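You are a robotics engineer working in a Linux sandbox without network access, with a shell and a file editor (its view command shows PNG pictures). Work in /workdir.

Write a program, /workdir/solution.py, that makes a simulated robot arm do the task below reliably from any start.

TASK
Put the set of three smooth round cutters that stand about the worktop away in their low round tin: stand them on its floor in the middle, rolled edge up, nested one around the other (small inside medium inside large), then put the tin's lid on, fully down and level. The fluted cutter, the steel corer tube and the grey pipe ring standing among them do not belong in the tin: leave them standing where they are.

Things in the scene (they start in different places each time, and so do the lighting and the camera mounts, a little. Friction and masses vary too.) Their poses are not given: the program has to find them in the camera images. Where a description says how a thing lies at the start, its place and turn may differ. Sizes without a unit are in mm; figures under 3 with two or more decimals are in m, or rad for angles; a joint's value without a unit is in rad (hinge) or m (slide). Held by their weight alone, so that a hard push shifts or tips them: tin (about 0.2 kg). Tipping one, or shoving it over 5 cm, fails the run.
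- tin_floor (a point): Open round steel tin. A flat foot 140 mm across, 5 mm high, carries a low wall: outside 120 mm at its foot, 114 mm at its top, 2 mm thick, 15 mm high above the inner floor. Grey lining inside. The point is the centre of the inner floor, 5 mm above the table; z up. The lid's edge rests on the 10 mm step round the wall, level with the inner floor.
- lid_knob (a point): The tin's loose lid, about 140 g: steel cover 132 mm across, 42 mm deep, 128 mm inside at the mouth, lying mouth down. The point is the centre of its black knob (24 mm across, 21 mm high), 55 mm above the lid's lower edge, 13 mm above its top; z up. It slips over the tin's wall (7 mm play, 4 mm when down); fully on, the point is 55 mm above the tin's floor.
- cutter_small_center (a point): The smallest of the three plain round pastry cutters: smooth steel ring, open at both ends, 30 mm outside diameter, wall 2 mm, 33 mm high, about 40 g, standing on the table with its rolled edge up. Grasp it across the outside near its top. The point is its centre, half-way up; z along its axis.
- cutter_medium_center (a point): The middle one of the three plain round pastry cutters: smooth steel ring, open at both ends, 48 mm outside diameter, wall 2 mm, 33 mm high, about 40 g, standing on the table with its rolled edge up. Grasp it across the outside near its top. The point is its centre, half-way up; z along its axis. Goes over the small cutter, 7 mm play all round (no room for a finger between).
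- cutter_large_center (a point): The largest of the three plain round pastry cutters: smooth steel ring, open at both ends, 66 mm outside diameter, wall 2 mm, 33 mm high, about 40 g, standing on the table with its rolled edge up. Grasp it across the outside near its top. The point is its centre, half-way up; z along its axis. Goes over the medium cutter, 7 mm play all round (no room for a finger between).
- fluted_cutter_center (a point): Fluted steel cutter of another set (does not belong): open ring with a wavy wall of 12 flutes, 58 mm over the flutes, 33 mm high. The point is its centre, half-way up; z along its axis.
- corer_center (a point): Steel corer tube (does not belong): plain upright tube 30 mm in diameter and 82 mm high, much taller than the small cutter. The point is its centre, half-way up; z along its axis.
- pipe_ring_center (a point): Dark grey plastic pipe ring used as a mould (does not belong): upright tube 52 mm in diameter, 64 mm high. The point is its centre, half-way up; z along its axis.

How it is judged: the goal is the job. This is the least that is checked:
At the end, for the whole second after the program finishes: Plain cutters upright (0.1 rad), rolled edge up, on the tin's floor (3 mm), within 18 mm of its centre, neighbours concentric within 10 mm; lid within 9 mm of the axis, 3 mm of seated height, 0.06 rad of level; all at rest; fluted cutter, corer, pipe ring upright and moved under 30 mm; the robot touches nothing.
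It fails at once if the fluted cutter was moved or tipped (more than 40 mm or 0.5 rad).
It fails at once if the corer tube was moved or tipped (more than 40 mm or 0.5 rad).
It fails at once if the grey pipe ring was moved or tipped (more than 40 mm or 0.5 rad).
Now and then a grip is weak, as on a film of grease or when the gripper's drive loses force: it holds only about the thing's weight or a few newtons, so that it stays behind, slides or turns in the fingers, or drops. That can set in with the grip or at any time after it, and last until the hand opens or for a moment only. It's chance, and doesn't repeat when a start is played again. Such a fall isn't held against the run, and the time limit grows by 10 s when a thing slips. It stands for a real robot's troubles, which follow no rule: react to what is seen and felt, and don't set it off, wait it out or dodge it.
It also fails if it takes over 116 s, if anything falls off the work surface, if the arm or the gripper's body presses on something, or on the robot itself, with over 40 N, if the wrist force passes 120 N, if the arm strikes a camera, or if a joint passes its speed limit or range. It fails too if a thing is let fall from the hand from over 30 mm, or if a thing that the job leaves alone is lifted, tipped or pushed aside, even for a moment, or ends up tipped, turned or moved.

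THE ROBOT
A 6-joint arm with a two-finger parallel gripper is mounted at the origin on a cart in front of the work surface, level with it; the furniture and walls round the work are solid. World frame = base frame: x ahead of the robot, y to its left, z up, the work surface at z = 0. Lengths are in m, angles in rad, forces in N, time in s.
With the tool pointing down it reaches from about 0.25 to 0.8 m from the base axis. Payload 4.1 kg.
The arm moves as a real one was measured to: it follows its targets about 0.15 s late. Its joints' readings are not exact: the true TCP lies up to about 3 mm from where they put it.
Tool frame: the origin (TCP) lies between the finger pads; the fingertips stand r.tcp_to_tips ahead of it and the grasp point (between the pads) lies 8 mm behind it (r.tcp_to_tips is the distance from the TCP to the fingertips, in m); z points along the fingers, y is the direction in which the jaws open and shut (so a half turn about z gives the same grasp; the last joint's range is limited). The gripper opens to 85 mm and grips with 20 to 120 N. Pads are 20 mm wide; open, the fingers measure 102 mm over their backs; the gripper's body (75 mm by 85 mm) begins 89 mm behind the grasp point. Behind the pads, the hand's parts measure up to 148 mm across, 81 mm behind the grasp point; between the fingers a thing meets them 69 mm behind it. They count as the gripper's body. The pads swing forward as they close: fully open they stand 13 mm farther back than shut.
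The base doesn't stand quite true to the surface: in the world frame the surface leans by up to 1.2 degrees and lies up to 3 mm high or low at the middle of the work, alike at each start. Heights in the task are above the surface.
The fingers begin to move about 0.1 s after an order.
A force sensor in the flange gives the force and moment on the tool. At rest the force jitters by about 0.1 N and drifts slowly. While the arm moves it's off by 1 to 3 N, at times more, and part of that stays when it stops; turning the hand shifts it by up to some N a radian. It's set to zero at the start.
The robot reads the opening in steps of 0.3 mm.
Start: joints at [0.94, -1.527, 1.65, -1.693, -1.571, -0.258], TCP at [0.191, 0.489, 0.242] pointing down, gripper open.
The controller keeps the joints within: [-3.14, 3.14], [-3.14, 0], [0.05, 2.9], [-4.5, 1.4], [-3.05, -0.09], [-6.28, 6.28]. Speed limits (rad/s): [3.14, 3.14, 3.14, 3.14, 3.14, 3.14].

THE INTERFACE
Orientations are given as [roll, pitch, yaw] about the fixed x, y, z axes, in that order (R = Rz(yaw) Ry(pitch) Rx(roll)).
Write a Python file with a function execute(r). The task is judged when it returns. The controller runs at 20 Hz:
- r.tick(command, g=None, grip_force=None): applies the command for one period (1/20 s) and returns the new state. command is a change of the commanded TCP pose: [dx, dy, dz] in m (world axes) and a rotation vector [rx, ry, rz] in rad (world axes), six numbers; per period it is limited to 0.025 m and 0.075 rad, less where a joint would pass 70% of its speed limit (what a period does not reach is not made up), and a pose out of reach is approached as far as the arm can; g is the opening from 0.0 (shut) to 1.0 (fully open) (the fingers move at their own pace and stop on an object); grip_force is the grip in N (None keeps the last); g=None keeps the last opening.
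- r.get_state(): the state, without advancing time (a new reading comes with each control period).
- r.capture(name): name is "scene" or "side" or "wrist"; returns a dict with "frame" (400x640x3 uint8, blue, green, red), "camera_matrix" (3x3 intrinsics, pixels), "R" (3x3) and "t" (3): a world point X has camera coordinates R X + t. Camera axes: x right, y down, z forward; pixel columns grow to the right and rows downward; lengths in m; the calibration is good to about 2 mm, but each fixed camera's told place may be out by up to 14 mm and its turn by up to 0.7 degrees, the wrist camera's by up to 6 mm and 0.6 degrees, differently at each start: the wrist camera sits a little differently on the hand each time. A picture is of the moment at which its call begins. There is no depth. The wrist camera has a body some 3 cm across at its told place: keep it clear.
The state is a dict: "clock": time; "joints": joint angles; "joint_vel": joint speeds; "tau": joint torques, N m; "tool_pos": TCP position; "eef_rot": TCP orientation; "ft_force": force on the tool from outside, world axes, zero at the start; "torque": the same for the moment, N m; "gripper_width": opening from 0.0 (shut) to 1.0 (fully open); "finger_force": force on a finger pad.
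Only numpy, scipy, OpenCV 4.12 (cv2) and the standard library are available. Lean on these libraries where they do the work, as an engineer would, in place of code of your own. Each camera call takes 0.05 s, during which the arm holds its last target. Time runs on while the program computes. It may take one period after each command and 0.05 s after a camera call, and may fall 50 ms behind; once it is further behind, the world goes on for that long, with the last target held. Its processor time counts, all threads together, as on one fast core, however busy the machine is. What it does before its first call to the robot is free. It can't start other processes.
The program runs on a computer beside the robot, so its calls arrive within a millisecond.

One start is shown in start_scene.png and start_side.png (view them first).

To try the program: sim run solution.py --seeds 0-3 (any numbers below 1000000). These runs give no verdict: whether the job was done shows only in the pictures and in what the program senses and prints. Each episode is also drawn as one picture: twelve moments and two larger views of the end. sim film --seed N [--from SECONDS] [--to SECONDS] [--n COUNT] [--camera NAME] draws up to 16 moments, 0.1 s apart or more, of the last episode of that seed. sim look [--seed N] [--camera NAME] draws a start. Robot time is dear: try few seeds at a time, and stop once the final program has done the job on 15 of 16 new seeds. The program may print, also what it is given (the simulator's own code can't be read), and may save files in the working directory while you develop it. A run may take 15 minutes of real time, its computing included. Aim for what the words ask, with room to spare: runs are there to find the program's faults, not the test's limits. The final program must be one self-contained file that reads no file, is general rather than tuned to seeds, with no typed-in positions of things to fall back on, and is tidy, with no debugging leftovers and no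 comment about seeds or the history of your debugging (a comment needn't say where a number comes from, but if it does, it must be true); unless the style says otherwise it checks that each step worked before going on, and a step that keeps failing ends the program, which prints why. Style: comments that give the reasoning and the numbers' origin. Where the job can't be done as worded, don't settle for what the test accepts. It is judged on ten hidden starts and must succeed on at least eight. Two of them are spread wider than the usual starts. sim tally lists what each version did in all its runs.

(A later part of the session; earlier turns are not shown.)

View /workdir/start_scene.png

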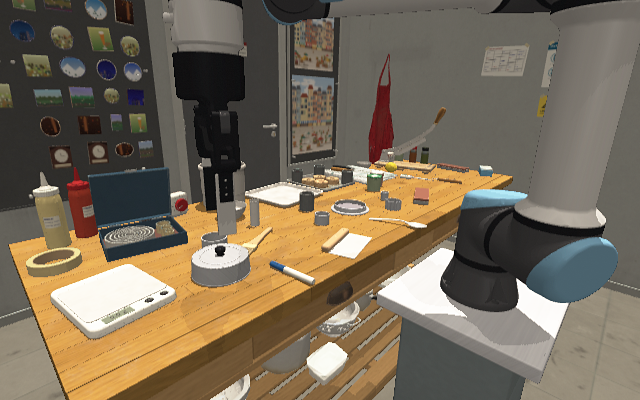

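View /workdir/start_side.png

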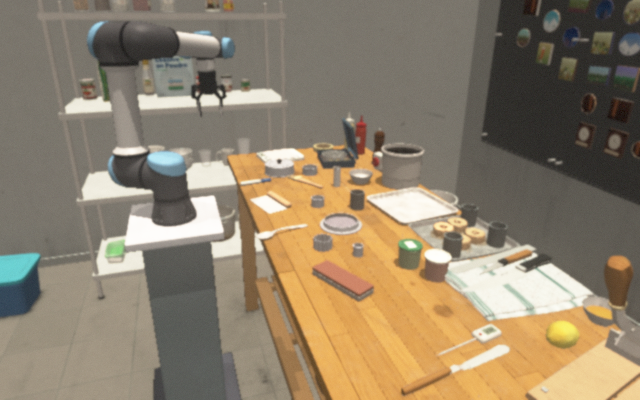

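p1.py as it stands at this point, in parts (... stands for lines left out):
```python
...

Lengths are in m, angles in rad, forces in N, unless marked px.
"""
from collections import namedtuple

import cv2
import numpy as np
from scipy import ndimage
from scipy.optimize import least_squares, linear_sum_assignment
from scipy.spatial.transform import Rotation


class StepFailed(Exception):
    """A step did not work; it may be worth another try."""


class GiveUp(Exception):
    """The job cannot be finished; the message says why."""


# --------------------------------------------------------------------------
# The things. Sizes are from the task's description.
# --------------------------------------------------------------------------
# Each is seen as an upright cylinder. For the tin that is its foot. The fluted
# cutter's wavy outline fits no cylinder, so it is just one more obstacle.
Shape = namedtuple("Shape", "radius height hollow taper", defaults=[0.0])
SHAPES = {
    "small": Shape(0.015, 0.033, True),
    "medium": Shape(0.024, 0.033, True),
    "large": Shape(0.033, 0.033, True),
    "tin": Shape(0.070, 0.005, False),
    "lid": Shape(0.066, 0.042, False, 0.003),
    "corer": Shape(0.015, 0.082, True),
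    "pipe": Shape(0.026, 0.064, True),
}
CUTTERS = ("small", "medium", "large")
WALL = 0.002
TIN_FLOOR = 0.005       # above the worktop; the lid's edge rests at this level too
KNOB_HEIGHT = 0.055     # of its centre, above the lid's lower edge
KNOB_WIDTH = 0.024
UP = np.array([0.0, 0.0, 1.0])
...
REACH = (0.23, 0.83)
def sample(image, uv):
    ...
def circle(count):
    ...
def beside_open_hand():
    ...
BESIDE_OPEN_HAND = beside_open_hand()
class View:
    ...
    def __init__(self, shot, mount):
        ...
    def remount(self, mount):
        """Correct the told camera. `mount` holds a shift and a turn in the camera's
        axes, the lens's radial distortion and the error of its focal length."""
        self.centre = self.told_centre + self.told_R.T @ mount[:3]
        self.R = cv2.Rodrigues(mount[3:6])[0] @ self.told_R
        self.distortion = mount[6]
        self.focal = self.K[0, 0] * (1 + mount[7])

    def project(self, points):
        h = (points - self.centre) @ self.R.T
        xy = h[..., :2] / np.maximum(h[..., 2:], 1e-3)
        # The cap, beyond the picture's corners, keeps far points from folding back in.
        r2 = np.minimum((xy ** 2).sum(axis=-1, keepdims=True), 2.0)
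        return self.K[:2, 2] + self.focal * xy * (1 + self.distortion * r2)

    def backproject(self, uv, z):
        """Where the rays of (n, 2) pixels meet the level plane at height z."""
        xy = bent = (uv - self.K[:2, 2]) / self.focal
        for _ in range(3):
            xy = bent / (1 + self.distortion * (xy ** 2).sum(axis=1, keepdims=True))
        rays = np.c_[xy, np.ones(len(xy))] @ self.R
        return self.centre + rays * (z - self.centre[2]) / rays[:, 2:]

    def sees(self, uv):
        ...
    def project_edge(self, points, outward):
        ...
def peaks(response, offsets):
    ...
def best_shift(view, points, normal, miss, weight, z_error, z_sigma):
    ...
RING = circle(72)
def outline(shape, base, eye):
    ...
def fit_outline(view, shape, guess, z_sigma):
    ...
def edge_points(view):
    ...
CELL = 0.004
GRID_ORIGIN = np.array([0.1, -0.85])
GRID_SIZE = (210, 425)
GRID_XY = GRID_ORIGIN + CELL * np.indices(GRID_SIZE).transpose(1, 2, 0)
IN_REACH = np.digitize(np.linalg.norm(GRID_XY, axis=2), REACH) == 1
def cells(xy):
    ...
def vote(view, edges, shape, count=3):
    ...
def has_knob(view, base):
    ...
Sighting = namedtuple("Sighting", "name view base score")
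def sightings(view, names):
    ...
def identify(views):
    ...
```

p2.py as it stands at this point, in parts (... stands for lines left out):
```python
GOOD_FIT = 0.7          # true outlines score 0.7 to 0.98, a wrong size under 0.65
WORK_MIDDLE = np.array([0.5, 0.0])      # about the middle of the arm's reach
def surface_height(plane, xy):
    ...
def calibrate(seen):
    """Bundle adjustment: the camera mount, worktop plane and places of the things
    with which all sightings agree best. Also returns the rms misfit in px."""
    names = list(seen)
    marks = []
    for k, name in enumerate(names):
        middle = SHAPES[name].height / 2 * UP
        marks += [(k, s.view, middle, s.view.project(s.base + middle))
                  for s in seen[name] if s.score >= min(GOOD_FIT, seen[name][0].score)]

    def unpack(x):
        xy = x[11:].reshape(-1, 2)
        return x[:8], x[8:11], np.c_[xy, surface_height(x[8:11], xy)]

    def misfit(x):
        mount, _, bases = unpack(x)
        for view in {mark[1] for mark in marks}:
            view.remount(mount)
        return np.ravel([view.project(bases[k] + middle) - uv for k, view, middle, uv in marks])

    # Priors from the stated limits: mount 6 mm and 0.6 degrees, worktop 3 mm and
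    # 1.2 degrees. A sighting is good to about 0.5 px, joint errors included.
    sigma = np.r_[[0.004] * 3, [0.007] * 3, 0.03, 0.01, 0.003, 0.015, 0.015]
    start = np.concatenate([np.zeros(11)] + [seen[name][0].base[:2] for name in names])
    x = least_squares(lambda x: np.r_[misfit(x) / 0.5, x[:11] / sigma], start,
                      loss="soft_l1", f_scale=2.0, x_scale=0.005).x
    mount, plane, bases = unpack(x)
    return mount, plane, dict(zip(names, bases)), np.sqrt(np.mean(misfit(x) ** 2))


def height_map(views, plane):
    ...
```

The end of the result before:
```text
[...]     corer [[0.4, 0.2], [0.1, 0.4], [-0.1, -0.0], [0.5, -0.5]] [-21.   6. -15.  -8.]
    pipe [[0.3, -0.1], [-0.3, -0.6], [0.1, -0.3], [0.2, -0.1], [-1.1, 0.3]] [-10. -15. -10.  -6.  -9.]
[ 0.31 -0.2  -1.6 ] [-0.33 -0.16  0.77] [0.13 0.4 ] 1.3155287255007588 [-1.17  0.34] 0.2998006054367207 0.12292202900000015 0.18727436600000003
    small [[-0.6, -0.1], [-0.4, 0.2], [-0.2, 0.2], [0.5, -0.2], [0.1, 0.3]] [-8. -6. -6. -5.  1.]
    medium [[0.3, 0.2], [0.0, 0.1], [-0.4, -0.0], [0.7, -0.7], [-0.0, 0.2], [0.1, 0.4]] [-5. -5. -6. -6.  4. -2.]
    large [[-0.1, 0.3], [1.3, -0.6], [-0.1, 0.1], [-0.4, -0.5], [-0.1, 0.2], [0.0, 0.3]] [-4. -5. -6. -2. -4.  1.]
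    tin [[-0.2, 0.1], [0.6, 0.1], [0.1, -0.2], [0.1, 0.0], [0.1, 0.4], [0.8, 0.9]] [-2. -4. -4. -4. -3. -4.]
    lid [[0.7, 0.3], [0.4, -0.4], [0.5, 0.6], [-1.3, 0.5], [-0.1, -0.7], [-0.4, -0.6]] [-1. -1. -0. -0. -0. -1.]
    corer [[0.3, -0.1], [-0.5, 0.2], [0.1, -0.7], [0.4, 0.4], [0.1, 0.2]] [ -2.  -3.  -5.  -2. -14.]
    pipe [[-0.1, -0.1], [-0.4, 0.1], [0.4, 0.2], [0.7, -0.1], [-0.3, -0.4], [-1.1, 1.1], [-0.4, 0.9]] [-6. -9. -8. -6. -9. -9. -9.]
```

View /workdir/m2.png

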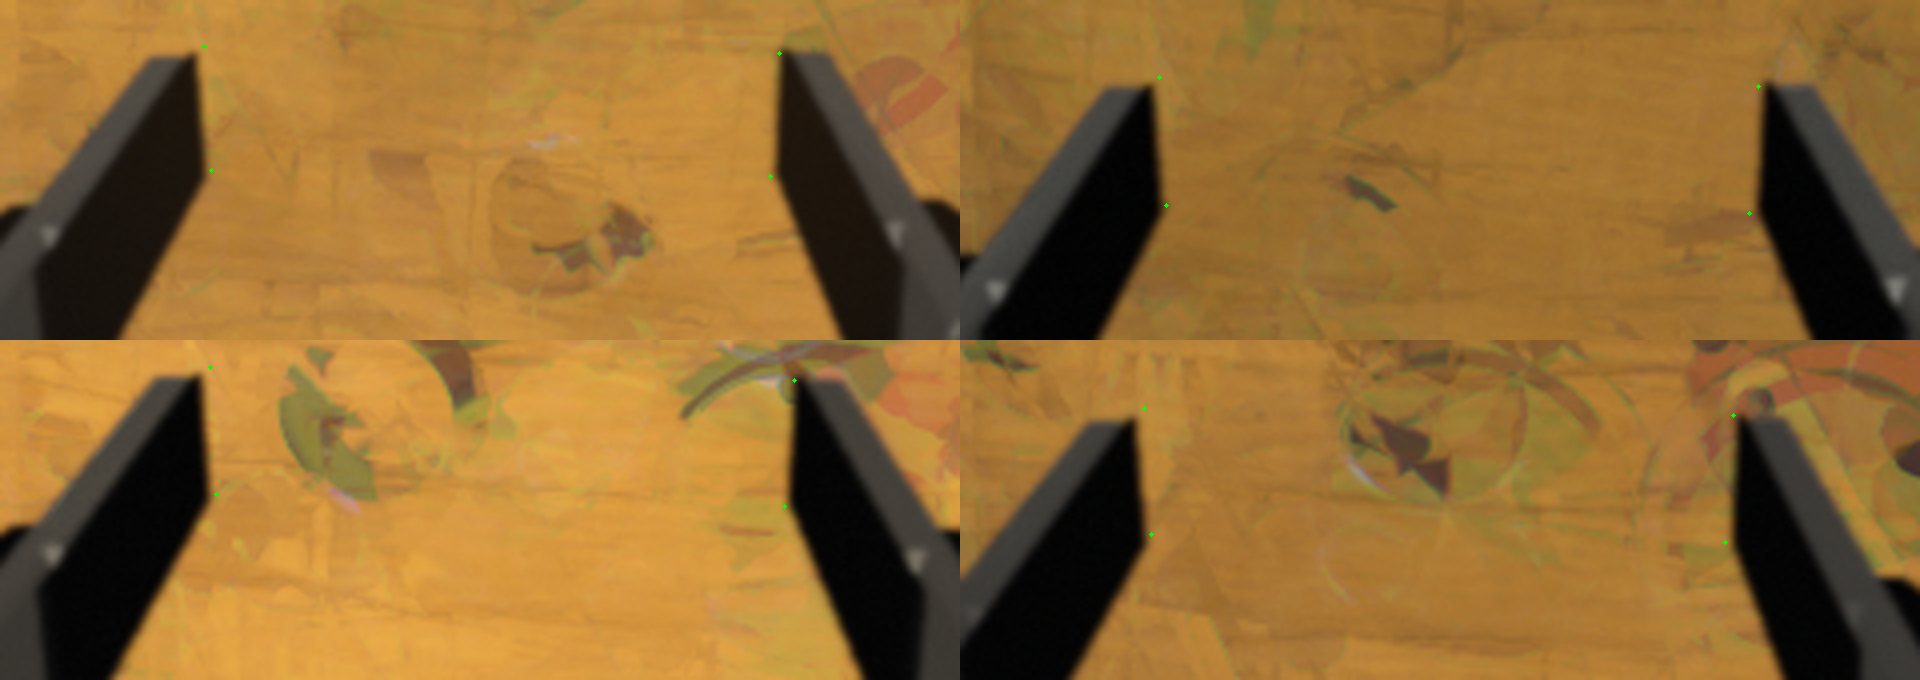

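```bash
cd /workdir; python3 - <<'E'
import re
s=open('p1.py').read()
s=s.replace('''        """Correct the told camera. `mount` holds a shift and a turn in the camera's
        axes, the lens's radial distortion and the error of its focal length."""''','''        """Correct the told pose by a shift and a turn in the camera's axes."""''')
s=s.replace('''mount[3:6])[0] @ self.told_R
        self.distortion = mount[6]
        self.focal = self.K[0, 0] * (1 + mount[7])
''','''mount[3:])[0] @ self.told_R
''')
a=s.index('        h = (points - self.centre)');b=s.index('\n    def backproject')
s=s[:a]+'''        h = (points - self.centre) @ (self.K @ self.R).T
        return h[..., :2] / np.maximum(h[..., 2:], 1e-3)
'''+s[b:]
a=s.index('        xy = bent =');b=s.index('        return self.centre + rays')
s=s[:a]+'''        rays = np.c_[uv, np.ones(len(uv))] @ np.linalg.inv(self.K).T @ self.R
'''+s[b:]
s=s.replace("just one more obstacle.","just one more obstacle. The\n# lid's taper, by which its top's radius is less, is measured in wrist pictures.")
s=s.replace("from scipy import ndimage\n","from scipy import ndimage, sparse\n").replace("from scipy.spatial.tr","from scipy.sparse.csgraph import dijkstra\nfrom scipy.spatial.tr")
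open('p1.py','w').write(s)
s=open('p2.py').read()
s=s.replace('x[11:]','x[9:]').replace('x[:8], x[8:11]','x[:6], x[6:9]').replace('x[8:11]','x[6:9]').replace('zeros(11)','zeros(9)').replace('x[:11]','x[:9]').replace('0.03, 0.01, 0.003','0.003')
open('p2.py','w').write(s)
E
cat > p3.py <<'E'


def disc(radius):
    n = int(np.ceil(radius / CELL))
    return cv2.getStructuringElement(cv2.MORPH_ELLIPSE, (2 * n + 1, 2 * n + 1))


def hand_tiers(opening):
    """The hand as stacked boxes: (height above the fingertips, half-size along
    the jaws, half-size across them).

    Fully open it measures 102 mm over the fingers and 148 mm over the links,
    81 mm further back; the body, 85 by 75 mm, begins 89 mm back. Each box
    starts well below the level at which the hand gets that wide.
    """
    half = opening / 2
    return [(0.0, half + 0.010, 0.012), (0.025, half + 0.022, 0.020),
            (0.050, max(half + 0.032, 0.065), 0.020), (0.085, 0.074, 0.040)]


def cheapest_route(cost, start, goal):
    """Dijkstra over every second grid cell; returns a smoothed line of places."""
    cost, xy = cost[::2, ::2], GRID_XY[::2, ::2].reshape(-1, 2)
    index = np.arange(cost.size).reshape(cost.shape)
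    a = np.tile(index[:-1, 1:-1].ravel(), 4)
    b = np.r_[index[1:, 1:-1], index[:-1, 2:], index[1:, 2:], index[1:, :-2]].ravel()
    weight = np.linalg.norm(xy[a] - xy[b], axis=1) * (cost.flat[a] + cost.flat[b])
    first, last = (np.linalg.norm(xy - p, axis=1).argmin() for p in (start, goal))
    _, towards_goal = dijkstra(sparse.csr_matrix((weight, (a, b)), (cost.size,) * 2),
                               directed=False, indices=last, return_predecessors=True)
    nodes = [first]
    while nodes[-1] != last:
        nodes.append(towards_goal[nodes[-1]])
    line = np.vstack([[start] * 6, xy[nodes[1:-1]], [goal] * 6])
    return ndimage.gaussian_filter1d(line, 2.5, axis=0, mode="nearest", radius=5)


def arc_length(line):
    return np.r_[0, np.cumsum(np.linalg.norm(np.diff(line, axis=0), axis=1))]


class Worktop:
    """What is known of the worktop: its plane, the things, and the clutter."""

    def __init__(self, views, plane, places):
        self.plane = plane
        self.places = places        # centre of the underside of each thing
        self.clutter = height_map(views, plane)
        for name, base in places.items():
            shape = SHAPES[name]
            if name in ("corer", "pipe"):
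                on_it = self.near(base, shape.radius + CELL)
                self.clutter[on_it] = np.maximum(self.clutter[on_it], shape.height)
            else:
                # These are put in by heights(). Carving leaves them 2 cells wider.
                self.clutter[self.near(base, shape.radius + 2 * CELL)] = 0

    @staticmethod
    def near(point, radius):
        return np.linalg.norm(GRID_XY - point[:2], axis=2) < radius

    def above(self, point, height):
        """The point at a height above the worktop, at the place of `point`."""
        return np.r_[point[:2], surface_height(self.plane, point) + height]

    def height_of(self, point):
        return point[2] - surface_height(self.plane, point)

    def heights(self, without):
        """Height map of everything but one thing."""
        grid = self.clutter.copy()
        parts = [(name, SHAPES[name].radius, SHAPES[name].height) for name in CUTTERS + ("lid",)]
        parts += [("tin", SHAPES["tin"].radius, TIN_FLOOR + 0.015),     # with its wall
                  ("lid", KNOB_WIDTH / 2, KNOB_HEIGHT + 0.011)]         # top of the knob
        for name, radius, height in parts:
            if name != without:
                base = self.places[name]
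                on_it = self.near(base, radius + CELL / 2)
                grid[on_it] = np.maximum(grid[on_it], self.height_of(base) + height)
        return grid

    def roomiest_yaw(self, name, point, opening, tip_height, yaw_now):
        """The turn of the hand at `point` that keeps it clearest of other things."""
        heights = self.heights(without=name)
        # Within 115 degrees of straight outward the camera is well clear of the
        # arm, and every direction of the jaws is still on offer.
        yaws = np.arctan2(point[1], point[0]) + np.linspace(-2, 2, 41)
        cost = 0.02 * np.abs(yaws - yaw_now)
        for k, (rise, along, across) in enumerate(hand_tiers(opening)):
            tall = self.near(point, 0.12) & (heights > tip_height + rise - 0.003)
            if tall.any():
                dx, dy = (GRID_XY[tall] - point[:2]).T[:, :, None]
                x = np.abs(dx * np.cos(yaws) + dy * np.sin(yaws)) - across
                y = np.abs(dy * np.cos(yaws) - dx * np.sin(yaws)) - along
                gap = np.maximum(x, y).min(axis=0)
                # 25 mm is room enough. The map exaggerates heights, so the
                # upper boxes count for less.
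                cost += np.maximum(1 - gap / 0.025, 0) ** 2 / 3 ** k
        return yaws[cost.argmin()]

    def carry_route(self, name, goal, opening, tip_height):
        """Route for the underside of a held thing. It keeps low and over bare wood
        where it can, so that a thing that slips lands upright and hits nothing."""
        heights = self.heights(without=name).astype(np.float32)
        bodies = [(0.0, SHAPES[name].radius)]
        bodies += [(tip_height + rise, np.hypot(along, across))
                   for rise, along, across in hand_tiers(opening)]
        # 12 mm to the side covers the map's error and the arm's cutting of corners.
        needed = np.max([cv2.dilate(heights, disc(radius + 0.012)) - rise
                         for rise, radius in bodies], axis=0)
        # Planning with a wider berth leaves room for the smoothing.
        wide = cv2.dilate(needed, disc(0.012))
        cost = 1 + 60 * (needed + wide) + 100 * ~self.near(np.zeros(2), 0.78)
        xy = cheapest_route(cost, self.places[name][:2], goal[:2])
        # Pass 15 mm above everything, climbing and sinking at no more than 1 in 1.5.
        s = arc_length(xy)
        lift = (needed[cells(xy)] - np.abs(s - s[:, None]) / 1.5).max(axis=1) + 0.015
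        return np.c_[xy, surface_height(self.plane, xy) + lift]


# --------------------------------------------------------------------------
# A cutter's bright rim, which shows against the tin and in the hand as well
# --------------------------------------------------------------------------
def find_rim(view, name, guess, reach, z_sigma):
    """Look for a level cutter within `reach` of a guess. Returns the centre of its
    base and the share of its rim that lies on a bright line."""
    shape = SHAPES[name]
    radius = shape.radius - WALL / 2
    top = guess + shape.height * UP

    # Search in steps of half the rim's width, at three depths along the line of
    # sight. Clipping the contrast makes a whole faint ring beat a bright arc.
    steps = np.arange(-reach, reach + 1e-6, WALL / 2)
    level = np.stack(np.meshgrid(steps, steps, 0.0), axis=-1).reshape(-1, 3)
    sight = (top - view.centre) / (top - view.centre)[2]
    centres = np.vstack([top + level + k * z_sigma * sight for k in (-1, 0, 1)])
    inner, rim, outer = (sample(view.light, view.project(centres[:, None] + r * RING[::3]))
                         for r in (radius - 0.0025, radius, radius + 0.0025))
    centre = centres[np.clip(rim - np.maximum(inner, outer), 0, 0.15).sum(axis=1).argmax()]

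    offsets = np.arange(-6, 6.1, 0.5)   # px; the rim is 2 to 4 px wide
    for _ in range(4):
        points = centre + radius * RING
        uv, normal = view.project_edge(points, RING)
        profile = sample(view.light, uv[:, None] + offsets[:, None] * normal[:, None])
        ridge = profile[:, 6:-6] - np.maximum(profile[:, :-12], profile[:, 12:])
        miss, contrast = peaks(ridge, offsets[6:-6])
        found = contrast > 0.06         # clear of the picture's noise
        if found.mean() < 0.25:
            return guess, 0.0
        centre = centre + best_shift(view, points, normal, miss, found / (1 + miss ** 2),
                                     centre[2] - top[2], z_sigma)
    return centre - shape.height * UP, np.mean(found * np.exp(-0.5 * miss ** 2))


# --------------------------------------------------------------------------
# The arm
# --------------------------------------------------------------------------
PERIOD = 0.05
FULL_OPENING = 0.085
FAST = 0.45             # m/s, under the controller's 0.5
TURN_RATE = 1.35        # rad/s, under the controller's 1.5
GRIP_FORCE = 50         # ample for 140 g
CONTACT_FORCE = 6       # twice what the sensor is off by while the arm moves


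class Arm:
    """Moves the tool and keeps track of the commanded pose."""

    def __init__(self, robot):
        self.robot = robot
        self.state = robot.get_state()
        self.target = self.position
        self.turn = Rotation.from_euler("xyz", self.state["eef_rot"])
        # Tilt about x and y, then yaw. The yaw is not wrapped, so the last joint
        # always unwinds the way it came.
        self.angles = np.array([0.0, 0.0, self.state["eef_rot"][2]])
        self.mount = np.zeros(6)

    @property
    def position(self):
        return np.array(self.state["tool_pos"], float)

    @property
    def opening(self):
        return self.state["gripper_width"] * FULL_OPENING

    def tips_ahead(self, opening):
        """How far the fingertips are beyond the TCP. They swing back on an arc as
        they open, 13 mm in all and most of it at the end."""
        return self.robot.tcp_to_tips - 0.013 * (opening / FULL_OPENING) ** 2.5

    def step(self, target=None, angles=None, opening=None):
        target = self.target if target is None else np.array(target, float)
        angles = self.angles if angles is None else angles
        turn = Rotation.from_euler("xzxy", [np.pi, angles[2], angles[0], angles[1]])
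        command = np.r_[target - self.target, (turn * self.turn.inv()).as_rotvec()]
        g = None if opening is None else opening / FULL_OPENING
        self.state = self.robot.tick(command, g, GRIP_FORCE)
        self.target, self.angles, self.turn = target, angles, turn

    def move(self, *points, yaw=None, tilt=None, speed=FAST, watch=None):
        """Go through the points and come to rest. `watch` is called each period
        and may raise to stop the move."""
        line = np.vstack([self.target, *points])
        s = arc_length(line)
        first = self.angles
        last = np.r_[first[:2] if tilt is None else tilt, first[2] if yaw is None else yaw]
        # A constant rate, eased in and out over 0.3 s.
        duration = max(s[-1] / speed, np.linalg.norm(last - first) / TURN_RATE)
        rate = np.convolve(np.ones(int(duration / PERIOD) + 1), np.ones(6))
        for done in np.cumsum(rate) / rate.sum():
            self.step([np.interp(done * s[-1], s, axis) for axis in line.T],
                      first + done * (last - first))
            if watch:
                watch()
        for _ in range(20):
            self.step()
            if watch:
                watch()
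            if np.abs(self.state["joint_vel"]).max() < 0.02:
                break
        if np.linalg.norm(self.position - self.target) > 0.004:
            wanted, self.target = self.target, self.position
            self.turn = Rotation.from_euler("xyz", self.state["eef_rot"])
            raise StepFailed(f"the arm did not get to {wanted.round(3)}")

    def lower(self, z, speed, slow_below=-np.inf, watch=None):
        """Go straight down to z, stopping at a touch. Returns whether it touched."""
        readings = []
        for _ in range(3):      # the sensor's zero wanders, so take a fresh one
            self.step()
            readings.append(self.state["ft_force"][2])
        zero = np.mean(readings)
        waited = 0
        while waited < 6:       # the arm is 0.15 s late, and nearly there after twice that
            # At 12 mm/s the arm runs on by only about a millimetre after a touch.
            pace = speed if self.target[2] - speed * PERIOD > slow_below else 0.012
            self.step(np.r_[self.target[:2], max(z, self.target[2] - pace * PERIOD)])
            waited += self.target[2] <= z
            if self.state["ft_force"][2] - zero > CONTACT_FORCE:
                self.step(np.r_[self.target[:2], self.position[2]])
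                return True
            if watch:
                watch()
        return False

    def set_jaws(self, opening):
        """Order an opening and wait until the fingers stand still."""
        widths = []
        for _ in range(40):
            self.step(opening=opening)
            widths.append(self.opening)
            # They start 0.1 s late, and the reading comes in steps of 0.3 mm.
            if len(widths) >= 6 and np.ptp(widths[-3:]) < 0.0004:
                break

    def look(self):
        return View(self.robot.capture("wrist"), self.mount)
E
cat > p4.py <<'E'


# --------------------------------------------------------------------------
# The job
# --------------------------------------------------------------------------
# Survey stops: x, y, yaw, tilt about x. The camera sits 79 mm off the tool's axis;
# it covers the far half of the reach going one way and, turned round, the near
# half coming back. The turn and the tilts tell a shifted mount from shifted things.
SURVEY = [(0.55, 0.38, 0.3, 0.0), (0.63, 0.13, 0.0, 0.2), (0.63, -0.13, 0.0, -0.2),
          (0.56, -0.38, -0.3, 0.0), (0.46, -0.40, -1.6, 0.0), (0.48, -0.32, -2.8, 0.0),
          (0.48, -0.10, -2.8, 0.2), (0.48, 0.14, -2.6, -0.2), (0.46, 0.42, -1.7, 0.0)]
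SURVEY_HEIGHT = 0.26
TRAVEL_HEIGHT = 0.15    # of the empty hand; the tallest of the things is 82 mm
CARRY_SPEED = 0.22      # m/s; about half of what would topple a small cutter that lands
TRIES = 4

# How a thing is held: its width, and the fingertips' height above its underside.
# The pads cover the upper 20 mm of a cutter, and the knob to 6 mm above the lid.
Grip = namedtuple("Grip", "width tip_height")
GRIPS = {name: Grip(2 * SHAPES[name].radius, 0.013) for name in CUTTERS}
GRIPS["lid"] = Grip(KNOB_WIDTH, SHAPES["lid"].height + 0.006)


def loose(name):
    """An opening with 12 mm to spare on each side, or as much as there is."""
    return min(GRIPS[name].width + 0.024, FULL_OPENING)


def apart(a, b):
    return np.linalg.norm((a - b)[:2])


class Job:
    def __init__(self, robot):
        self.arm = Arm(robot)
        self.worktop = None
        self.hang = None        # from the TCP to the underside of the held thing

    def run(self):
        self.survey()
        for name in CUTTERS + ("lid",):
            self.put_away(name)

    def survey(self):
        arm, views = self.arm, []
        for x, y, yaw, tilt in SURVEY:
            arm.move((x, y, SURVEY_HEIGHT), yaw=yaw, tilt=(tilt, 0))
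            views.append(arm.look())
        seen = identify(views)
        for name in CUTTERS + ("tin", "lid"):
            if name not in seen or seen[name][0].score < GOOD_FIT:
                raise GiveUp(f"{name}: not found on the worktop")
        arm.mount, plane, places, misfit = calibrate(seen)
        dbg('survey', arm.mount*1000, plane*1000, misfit, {k:(v.round(3).tolist(),len(seen[k])) for k,v in places.items()})
        if misfit > 2:
            raise GiveUp(f"the survey's pictures disagree by {misfit:.1f} px")
        self.worktop = Worktop(views, plane, places)

    def go_over(self, point, yaw=None, height=TRAVEL_HEIGHT):
        """Take the empty hand up, and across to above a point, square to the worktop."""
        arm, top = self.arm, self.worktop
        rise = top.above(arm.target, max(TRAVEL_HEIGHT, top.height_of(arm.target)))
        arm.move(rise)
        arm.step(opening=FULL_OPENING)
        arm.move(top.above(point, height), yaw=yaw, tilt=(top.plane[2], -top.plane[1]))

    def put_away(self, name):
        for _ in range(TRIES):
            try:
                self.pick(name)
                self.carry(name)
                self.set_down(name)
                self.check_placed(name)
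                return
            except StepFailed as trouble:
                print(f"{name}: {trouble}")
                self.arm.set_jaws(loose(name))
                self.go_over(self.worktop.places[name])
                view = self.arm.look()
                found = [s for s in sightings(view, [name]) if s.score > GOOD_FIT]
                if not found:
                    raise GiveUp('lost')
                self.worktop.places[name] = self.worktop.above(found[0].base, 0)
        raise GiveUp(f"{name}: not put away in {TRIES} tries")

    def pick(self, name):
        arm, top, grip = self.arm, self.worktop, GRIPS[name]
        guess = top.places[name]
        self.go_over(guess, top.roomiest_yaw(name, guess, loose(name), grip.tip_height, arm.angles[2]))
        view = arm.look()
        base, score = fit_outline(view, SHAPES[name], guess, 0.0005)
        dbg(name, 'close', (base-guess)*1000, score, 'yaw', arm.angles[2])
        if score < 0.5:
            raise StepFailed("not where it was last seen")
        top.places[name] = base
        grasp = base + (grip.tip_height + arm.tips_ahead(grip.width)) * UP
        arm.step(opening=loose(name))
        arm.move(grasp + 0.025 * UP, speed=0.3)
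        if arm.lower(grasp[2], 0.05):
            raise StepFailed("the fingers met something on the way down")
        arm.set_jaws(0.0)
        self.hang = base - arm.position
        dbg(name, 'grip', arm.opening*1000, arm.state['finger_force'])
        self.check_grip(name)
        self.see(name)

    def see(self, name):
        view = self.arm.look()
        g = self.arm.position + self.hang
        b, sc = find_rim(view, name, g, 0.008, 0.008) if name != 'lid' else fit_outline(view, SHAPES[name], g, 0.008)
        dbg(name, 'inhand', (b-g)*1000, sc)

    def check_grip(self, name):
        if abs(self.arm.opening - GRIPS[name].width) > 0.005:
            raise StepFailed("not in the fingers")
        self.worktop.places[name] = self.arm.position + self.hang

    def carry(self, name):
        arm, top, grip = self.arm, self.worktop, GRIPS[name]
        goal = top.places['tin']
        route = top.carry_route(name, goal, grip.width, grip.tip_height) - self.hang
        yaw = top.roomiest_yaw(name, goal, loose(name), 0.045, arm.angles[2])
        watch = lambda: self.check_grip(name)
        arm.move(route[0], speed=0.1, watch=watch)
        self.see(name)
        arm.move(*route, yaw=yaw, speed=CARRY_SPEED, watch=watch)
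        self.see(name)

    def set_down(self, name):
        arm, top = self.arm, self.worktop
        seat = top.places['tin'][2] + TIN_FLOOR - self.hang[2]
        t = arm.lower(seat - 0.006, 0.04, seat + 0.003, lambda: self.check_grip(name))
        dbg(name, 'touch', t, (arm.position[2]-seat)*1000)
        arm.set_jaws(loose(name))
        arm.move(arm.target + 0.06 * UP, speed=0.2)

    def check_placed(self, name):
        arm, top = self.arm, self.worktop
        arm.set_jaws(FULL_OPENING)
        view = arm.look()
        g = top.places['tin'] + TIN_FLOOR * UP
        b, sc = fit_outline(view, SHAPES['tin'], top.places['tin'], 0.005)
        dbg('   tin', (b-top.places['tin'])*1000, sc)
        if name == 'lid':
            b, sc = fit_outline(view, SHAPES['lid'], g, 0.008)
            dbg('   lid', (b-g)*1000, sc)
            self.go_over(g); view=arm.look()
            b, sc = fit_outline(view, SHAPES['lid'], g, 0.008)
            dbg('   lid', (b-g)*1000, sc)
        else:
          for n in CUTTERS:
            b, sc = find_rim(view, n, g, 0.012, 0.008)
            dbg('   ', n, (b-g)*1000, sc)


def execute(r):
    cv2.setNumThreads(1)        # the time of all threads is counted
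    try:
        Job(r).run()
        print("Done: the cutters are nested in the tin and the lid is on.")
    except (GiveUp, StepFailed) as reason:
        print(f"Stopped: {reason}")
E
cat > wrap.py <<'E'

import pickle, time, os
np.set_printoptions(precision=2,suppress=True,linewidth=200)
_R=[None]
def dbg(*a): print('%.1f'%_R[0].get_state()['clock'],*[round(float(x),2) if isinstance(x,(float,np.floating)) else x for x in a])
class Rec:
    def __init__(s,r): s.r=r;s.tcp_to_tips=r.tcp_to_tips;s.log=[];s.shots=[]
    def get_state(s): return s.r.get_state()
    def tick(s,c,g=None,f=None):
        st=s.r.tick(c,g,f); s.log.append((c,g,st)); return st
    def capture(s,n):
        st=s.r.get_state(); c=s.r.capture(n); s.shots.append(dict(c,s=st,n=n)); return c
_ex=execute
def execute(r):
    _R[0]=r; q=Rec(r)
    try: _ex(q)
    finally:
        f='data/r_%d.pkl'%(time.time()*1000%1e9); print(f)
        pickle.dump((q.shots,q.log),open(f,'wb'))
E
cat p1.py p2.py p3.py p4.py wrap.py > dev.py; sim run dev.py --seeds 4-5
```

```text
seed 4: stopped at 0.00 s: the program stopped with an error, or used up its computing time (0.0 s)
  peaks (forces smoothed over 0.04 s; joint_speed as a share of its limit): {'wrist_N': 0.0, 'joint_speed': 0.0}
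  printed:
    Traceback (most recent call last):
      File "/workdir/dev.py", line 803, in execute
        try: _ex(q)
             ~~~^^^
      File "/workdir/dev.py", line 784, in execute
        Job(r).run()
        ~~~~~~~~~~^^
      File "/workdir/dev.py", line 665, in run
        self.survey()
        ~~~~~~~~~~~^^
      File "/workdir/dev.py", line 672, in survey
        arm.move((x, y, SURVEY_HEIGHT), yaw=yaw, tilt=(tilt, 0))
        ~~~~~~~~^^^^^^^^^^^^^^^^^^^^^^^^^^^^^^^^^^^^^^^^^^^^^^^^
      File "/workdir/dev.py", line 579, in move
        self.step([np.interp(done * s[-1], s, axis) for axis in line.T],
        ~~~~~~~~~^^^^^^^^^^^^^^^^^^^^^^^^^^^^^^^^^^^^^^^^^^^^^^^^^^^^^^^
      File "/workdir/dev.py", line 562, in step
        turn = Rotation.from_euler("xzxy", [np.pi, angles[2], angles[0], angles[1]])
      File "scipy/spatial/transform/_rotation.pyx", line 1413, in scipy.spatial.transform._rotation.Rotation.from_euler
    ValueError: Expected axis specification to be a non-empty string of upto 3 characters, got xzxy
    data/r_188781696.pkl
seed 5: stopped at 0.00 s: the program stopped with an error, or used up its computing time (0.0 s)
  peaks (forces smoothed over 0.04 s; joint_speed as a share of its limit): {'wrist_N': 0.0, 'joint_speed': 0.0}
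  printed:
    Traceback (most recent call last):
      File "/workdir/dev.py", line 803, in execute
        try: _ex(q)
             ~~~^^^
      File "/workdir/dev.py", line 784, in execute
        Job(r).run()
        ~~~~~~~~~~^^
      File "/workdir/dev.py", line 665, in run
        self.survey()
        ~~~~~~~~~~~^^
      File "/workdir/dev.py", line 672, in survey
        arm.move((x, y, SURVEY_HEIGHT), yaw=yaw, tilt=(tilt, 0))
        ~~~~~~~~^^^^^^^^^^^^^^^^^^^^^^^^^^^^^^^^^^^^^^^^^^^^^^^^
      File "/workdir/dev.py", line 579, in move
        self.step([np.interp(done * s[-1], s, axis) for axis in line.T],
        ~~~~~~~~~^^^^^^^^^^^^^^^^^^^^^^^^^^^^^^^^^^^^^^^^^^^^^^^^^^^^^^^
      File "/workdir/dev.py", line 562, in step
        turn = Rotation.from_euler("xzxy", [np.pi, angles[2], angles[0], angles[1]])
      File "scipy/spatial/transform/_rotation.pyx", line 1413, in scipy.spatial.transform._rotation.Rotation.from_euler
    ValueError: Expected axis specification to be a non-empty string of upto 3 characters, got xzxy
    data/r_188781701.pkl
2 run
```

```bash
cd /workdir; rm data/r_*; sed -i 's|turn = Rotation.from_euler("xzxy", .*|turn = Rotation.from_euler("zxy", angles[[2, 0, 1]]) * Rotation.from_euler("x", np.pi)|' p3.py; cat p1.py p2.py p3.py p4.py wrap.py > dev.py; sim run dev.py --seeds 4-5
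```

```text
seed 4: ran (64.83 s, 0.38 s of it while the program computed)
  peaks (forces smoothed over 0.04 s; joint_speed as a share of its limit): {'wrist_N': 12.81, 'joint_speed': 0.46}
  printed:
    12.1 survey [-0.83  0.27 -4.4   1.76 -4.46 13.86] [  1.   -18.53   6.78] 0.35 {'small': ([0.416, 0.302, 0.005], 4), 'medium': ([0.714, 0.041, -0.003], 4), 'large': ([0.62, -0.326, -0.003], 6), 'tin': ([0.542, 0.066, 0.001], 5), 'lid': ([0.557, -0.116, -0.001], 5), 'corer': ([0.423, -0.323, 0.0], 4), 'pipe': ([0.639, -0.022, -0.002], 5)}
    13.6 small close [ 0.09 -0.03 -0.06] 0.92 yaw -1.37
    15.9 small grip 26.46 50.41
    15.9 small inhand [-0.08 -1.14 -1.06] 0.71
    16.6 small inhand [-0.06 -1.17 -0.93] 0.7
    18.5 small inhand [ -0.59   2.83 -10.66] 0.5
    19.9 small touch True -0.39
    21.6    tin [-0.6  -0.03 -3.06] 0.95
    21.6     small [ 0.48 -1.75  3.16] 0.59
    21.6     medium [0. 0. 0.] 0.0
    21.6     large [11.01 15.2  -4.14] 0.24
    23.5 medium close [-0.04  0.44 -0.1 ] 0.89 yaw -1.94
    25.7 medium grip 44.59 52.3
    25.8 medium inhand [-0.33 -0.4  -1.75] 0.78
    27.3 medium inhand [ 0.44  0.77 -5.58] 0.62
    28.9 medium inhand [-0.02  0.27 -3.  ] 0.59
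    30.7 medium touch True -0.18
    32.3    tin [-0.79  0.24 -3.36] 0.96
    32.3     small [-0.28  0.04 -2.37] 0.93
    32.3     medium [ 0.09 -0.57 -0.14] 0.63
    32.3     large [-1.03  9.88 -4.63] 0.22
    34.6 large close [ 0.15  0.13 -0.2 ] 0.82 yaw -1.98
    36.9 large grip 62.99 54.16
    36.9 large inhand [-0.09 -0.42 -3.38] 0.84
    37.6 large inhand [-0.11 -0.44 -3.42] 0.83
    40.4 large inhand [-0.06 -0.3  -3.46] 0.73
    42.2 large touch True 0.73
    43.7    tin [-0.78  0.32 -3.48] 0.95
    43.7     small [-0.31  0.09 -2.3 ] 0.92
    43.7     medium [ 0.09 -0.23 -1.48] 0.97
    43.7     large [ 0.05 -0.74  0.28] 0.67
    45.5 lid close [-0.88 -1.1  -0.46] 0.87 yaw -1.91
    47.7 lid grip 18.12 50.79
    lid: not in the fingers
    50.2 lid close [-0.18 -0.18 -0.41] 0.87 yaw -1.91
    52.4 lid grip 18.12 50.78
    lid: not in the fingers
    54.9 lid close [-0.19 -0.23 -0.4 ] 0.87 yaw -1.91
    57.1 lid grip 18.12 50.78
    lid: not in the fingers
    59.6 lid close [-0.17 -0.16 -0.43] 0.87 yaw -1.91
    61.8 lid grip 18.12 50.78
    lid: not in the fingers
    Stopped: lid: not put away in 4 tries
    data/r_214919080.pkl
seed 5: ran (64.24 s, 0.39 s of it while the program computed)
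  peaks (forces smoothed over 0.04 s; joint_speed as a share of its limit): {'wrist_N': 20.72, 'joint_speed': 0.46}
  printed:
    12.0 survey [-3.    3.91 -2.5   2.04 -5.84 22.56] [ 2.08 -8.76 10.91] 0.36 {'small': ([0.595, -0.204, -0.001], 5), 'medium': ([0.5, 0.086, 0.003], 6), 'large': ([0.584, 0.035, 0.002], 7), 'tin': ([0.587, 0.195, 0.003], 4), 'lid': ([0.511, -0.285, -0.001], 6), 'corer': ([0.467, 0.375, 0.006], 3), 'pipe': ([0.613, -0.414, -0.003], 3)}
    14.6 small close [ 0.42  1.14 -0.06] 0.88 yaw -2.13
    16.8 small grip 26.46 50.53
    16.9 small inhand [ 0.18  0.28 -4.52] 0.79
    17.6 small inhand [ 0.22  0.34 -4.73] 0.78
    20.1 small inhand [-0.06 -0.02 -3.36] 0.76
    21.5 small touch True -0.99
    23.2    tin [-0.12  1.15 -4.89] 0.95
    23.2     small [ 0.07 -1.02 -1.35] 0.84
    23.2     medium [0. 0. 0.] 0.0
    23.2     large [11.86 13.68 -3.22] 0.21
    25.0 medium close [-0.44  0.39 -0.08] 0.83 yaw -1.43
    27.3 medium grip 43.72 50.28
    27.3 medium inhand [ 0.32 -0.34 -2.96] 0.78
    28.0 medium inhand [ 0.29 -0.4  -2.94] 0.78
    29.3 medium inhand [ 0.37 -0.16 -3.12] 0.69
    31.1 medium touch True -1.31
    32.8    tin [-0.15  1.08 -4.8 ] 0.95
    32.8     small [ 0.2  -0.99 -2.39] 0.92
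    32.8     medium [ 0.45 -0.55 -2.43] 0.93
    32.8     large [10.28 -7.83  6.51] 0.21
    34.5 large close [-0.05  0.72 -0.18] 0.81 yaw -1.44
    36.8 large grip 62.99 51.88
    36.9 large inhand [ 0.44 -0.18 -3.55] 0.88
    37.6 large inhand [ 0.43 -0.16 -3.78] 0.87
    38.9 large inhand [ 0.43 -0.16 -2.82] 0.97
    40.9 large touch True -1.7
    42.4    tin [-0.18  1.11 -4.86] 0.96
    42.4     small [ 0.24 -0.9  -2.73] 0.92
    42.4     medium [ 0.45 -0.21 -4.05] 0.93
    42.4     large [ 0.73 -0.28 -2.92] 0.93
    44.9 lid close [ 0.26 -0.48 -0.27] 0.9 yaw -1.51
    47.1 lid grip 18.12 50.87
    lid: not in the fingers
    49.6 lid close [-0.02 -0.18 -0.28] 0.9 yaw -1.51
    51.8 lid grip 18.12 50.86
    lid: not in the fingers
    54.3 lid close [-0.02 -0.16 -0.26] 0.9 yaw -1.51
    56.5 lid grip 18.12 50.86
    lid: not in the fingers
    59.0 lid close [-0.03 -0.14 -0.28] 0.89 yaw -1.51
    61.2 lid grip 18.12 50.86
    lid: not in the fingers
    Stopped: lid: not put away in 4 tries
    data/r_214922775.pkl
seed 4 drawn, picture: /workdir/pics/film_13_4.png
seed 5 drawn, picture: /workdir/pics/film_13_5.png
2 run
```

```bash
cd /workdir; cat > show.py <<'E'
import cv2,numpy as np,pickle,sys
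o,log=pickle.load(open(sys.argv[1],'rb')); a,b=float(sys.argv[2]),float(sys.argv[3]); full=len(sys.argv)>4
im=[cv2.putText(cv2.resize(c['frame'] if full else c['frame'][100:340,160:480],(480,300 if full else 360),interpolation=cv2.INTER_CUBIC),'%.1f'%c['s']['clock'],(5,20),0,.7,(0,255,0),2) for c in o if a<=c['s']['clock']<=b][:20]
while len(im)%4: im.append(im[0]*0)
cv2.imwrite('m.png',np.vstack([np.hstack(im[i:i+4]) for i in range(0,len(im),4)]))
E
cat > tr.py <<'E'
import numpy as np,pickle,sys
np.set_printoptions(precision=1,suppress=True)
o,log=pickle.load(open(sys.argv[1],'rb')); a,b=float(sys.argv[2]),float(sys.argv[3])
for c,g,s in log:
  if a<=s['clock']<=b: print('%.2f'%s['clock'],g and round(g,2),s['tool_pos']*1000,s['ft_force'],'w%.1f f%.1f'%(s['gripper_width']*85,s['finger_force']))
E
python3 show.py data/r_214919080.pkl 13 48; python3 tr.py data/r_214919080.pkl 15.2 16.2;python3 tr.py data/r_214919080.pkl 18.3 20.6; python3 tr.py data/r_214919080.pkl 46.8 47.8
```

View /workdir/m.png

```text
15.23 None [416.  301.8  34.5] [3.7 3.7 0.2] w54.1 f0.0
15.28 None [416.1 301.8  32.1] [3.8 3.5 0.1] w54.1 f0.0
15.33 None [416.  301.7  30.1] [ 3.9  3.4 -0.3] w54.1 f0.0
15.38 None [415.9 301.7  28.9] [3.5 4.1 0.8] w54.1 f0.0
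15.43 None [416.  301.7  28.2] [3.1 3.8 0.8] w54.1 f0.0
15.48 None [416.  301.7  27.9] [3.  3.8 0.7] w54.1 f0.0
15.53 0.0 [416.  301.7  27.7] [3.3 3.8 0.3] w54.1 f0.0
15.58 0.0 [416.  301.8  27.7] [3.3 3.9 0.7] w54.1 f0.0
15.63 0.0 [416.  301.8  27.6] [3.3 3.8 0.7] w48.0 f0.0
15.68 0.0 [416.  301.8  27.6] [3.5 3.7 0.8] w40.6 f0.0
15.73 0.0 [416.  301.8  27.6] [3.4 3.9 0.5] w33.1 f0.0
15.78 0.0 [416.3 301.8  27.9] [ 0.5  2.2 16.9] w26.5 f50.1
15.83 0.0 [416.4 301.9  28. ] [2.4 3.3 7.9] w26.5 f50.4
15.88 0.0 [416.4 301.9  28. ] [2.4 2.8 8. ] w26.5 f50.4
15.98 None [416.4 301.9  28. ] [2.8 3.3 7.4] w26.5 f50.4
16.03 None [416.3 301.9  28.1] [3.7 3.7 3.1] w26.5 f50.0
16.08 None [416.1 301.8  28.3] [2.9 3.6 0.2] w26.5 f49.8
16.13 None [416.  301.7  29.2] [ 2.9  3.6 -0.4] w26.5 f49.8
16.18 None [416.  301.7  30.6] [ 2.4  4.1 -0.7] w26.5 f49.8
18.33 None [540.5  69.2  59.2] [ 4.5  3.1 -1.2] w26.5 f49.8
18.38 None [541.2  67.7  59.2] [ 3.9  3.5 -0.5] w26.5 f49.8
18.43 None [541.6  66.9  59.1] [ 3.4  3.8 -0.4] w26.5 f49.8
18.48 None [541.8  66.5  59.1] [ 3.5  4.1 -0.6] w26.5 f49.8
18.58 None [542.   66.2  59.1] [ 3.5  3.8 -0.2] w26.5 f49.8
18.63 None [542.   66.2  59.1] [ 3.2  4.  -0.2] w26.5 f49.8
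18.68 None [542.   66.1  59.1] [ 3.2  3.8 -0.5] w26.5 f49.8
18.73 None [542.   66.1  59.1] [ 3.1  3.9 -0.3] w26.5 f49.8
18.78 None [542.1  66.1  58.7] [ 3.1  3.9 -0.2] w26.5 f49.8
18.83 None [542.1  66.1  57.7] [3.3 4.1 0.3] w26.5 f49.8
18.88 None [542.1  66.1  56.2] [3.1 3.4 0.4] w26.5 f49.8
18.93 None [542.1  66.1  54.5] [3.4 3.8 0.5] w26.5 f49.8
18.98 None [542.1  66.1  52.6] [ 3.5  3.4 -0. ] w26.5 f49.8
19.03 None [542.1  66.1  50.7] [3.4 3.5 0.3] w26.5 f49.8
19.08 None [542.1  66.1  48.7] [ 3.6  3.4 -0.3] w26.5 f49.8
19.13 None [542.   66.1  46.7] [ 3.2  4.2 -0.8] w26.5 f49.8
19.18 None [542.   66.1  44.7] [ 3.4  4.5 -0.3] w26.5 f49.8
19.23 None [542.   66.1  42.7] [ 3.4  4.5 -0.1] w26.5 f49.8
19.28 None [542.   66.1  40.7] [ 3.4  3.7 -0.4] w26.5 f49.8
19.33 None [542.   66.1  38.7] [3.5 3.2 0.1] w26.5 f49.8
19.38 None [542.   66.1  36.7] [3.4 3.5 0.2] w26.5 f49.8
19.43 None [542.   66.1  35. ] [ 3.7  3.9 -0.3] w26.5 f49.8
19.48 None [542.   66.1  33.7] [3.6 3.9 0.1] w26.5 f49.8
19.53 None [542.   66.1  32.8] [3.4 4.1 0.3] w26.5 f49.8
19.58 None [542.   66.1  32. ] [ 3.5  4.2 -0.2] w26.5 f49.8
19.63 None [542.   66.1  31.3] [3.6 4.  0.2] w26.5 f49.8
19.68 None [542.   66.1  30.7] [3.5 3.9 0.3] w26.5 f49.8
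19.73 None [542.   66.1  30. ] [3.2 4.  0.1] w26.5 f49.8
19.78 None [542.   66.1  29.4] [3.  4.4 0. ] w26.5 f49.8
19.83 None [542.1  66.1  28.9] [1.6 3.7 9.5] w26.5 f50.6
19.88 None [542.5  66.1  28.8] [ 1.1  4.  14.6] w26.5 f51.0
19.93 0.64 [542.6  66.   28.9] [1.8 4.5 9.7] w26.5 f50.6
19.98 0.64 [542.5  66.1  29. ] [4.  4.5 4. ] w26.5 f50.2
20.03 0.64 [542.2  66.1  28.8] [3.5 4.  0.2] w32.5 f0.0
20.08 0.64 [542.1  66.1  28.8] [3.4 3.9 0.1] w39.7 f0.0
20.13 0.64 [542.1  66.1  28.8] [3.3 4.1 0.2] w47.2 f0.0
20.18 0.64 [542.1  66.1  28.9] [3.3 3.9 0.5] w53.5 f0.0
20.23 0.64 [542.1  66.1  28.9] [3.5 4.  0.4] w54.1 f0.0
20.28 0.64 [542.1  66.1  28.9] [3.5 4.  0.3] w54.1 f0.0
20.33 0.64 [542.1  66.1  28.9] [3.2 4.  0.3] w54.1 f0.0
20.38 None [542.1  66.1  28.9] [ 3.5  4.2 -0.3] w54.1 f0.0
20.43 None [542.   66.1  29.2] [ 3.7  4.4 -0.5] w54.1 f0.0
20.48 None [541.9  66.1  30.5] [ 3.6  3.8 -0.1] w54.1 f0.0
20.53 None [541.9  66.1  32.9] [ 3.4  3.3 -0.9] w54.1 f0.0
20.58 None [541.9  66.1  36.8] [ 3.2  2.9 -1.2] w54.1 f0.0
46.83 None [ 556.6 -117.2   74. ] [4.8 3.2 0.5] w48.0 f0.0
46.88 None [ 556.6 -117.2   71.5] [4.2 3.7 0.3] w48.0 f0.0
46.93 None [ 556.5 -117.2   69. ] [4.7 2.7 0. ] w48.0 f0.0
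46.98 None [ 556.6 -117.2   66.6] [4.7 2.3 0.6] w48.0 f0.0
47.03 None [ 556.6 -117.2   64.1] [4.8 3.  0.1] w48.0 f0.0
47.08 None [ 556.6 -117.2   61.6] [ 4.2  2.7 -0.1] w48.0 f0.0
47.13 None [ 556.5 -117.1   59.6] [ 4.1  1.9 -0. ] w48.0 f0.0
47.18 None [ 556.5 -117.1   58.4] [4.6 2.5 0.1] w48.0 f0.0
47.23 None [ 556.5 -117.1   57.8] [4.1 2.6 0. ] w48.0 f0.0
47.28 None [ 556.5 -117.1   57.5] [ 4.3  2.7 -0.1] w48.0 f0.0
47.33 0.0 [ 556.5 -117.1   57.3] [4.2 2.7 0.2] w48.0 f0.0
47.38 0.0 [ 556.5 -117.2   57.2] [4.  2.6 0.4] w48.0 f0.0
47.43 0.0 [ 556.5 -117.2   57.2] [4.  2.6 0.4] w42.0 f0.0
47.48 0.0 [ 556.5 -117.2   57.2] [3.8 2.6 0.3] w34.5 f0.0
47.53 0.0 [ 556.5 -117.2   57.1] [4.1 2.4 0.4] w27.3 f0.0
47.58 0.0 [ 556.6 -117.2   57.2] [ 1.4  3.9 11.9] w20.1 f28.3
47.63 0.0 [ 556.8 -117.3   57.6] [3.8 2.8 5.6] w18.1 f50.8
47.68 0.0 [ 556.8 -117.3   57.6] [3.7 3.2 5.7] w18.1 f50.8
47.73 0.0 [ 556.8 -117.3   57.6] [3.8 3.2 5.8] w18.1 f50.8
47.78 0.56 [ 556.8 -117.3   57.6] [3.9 2.9 5.6] w18.1 f50.8
```

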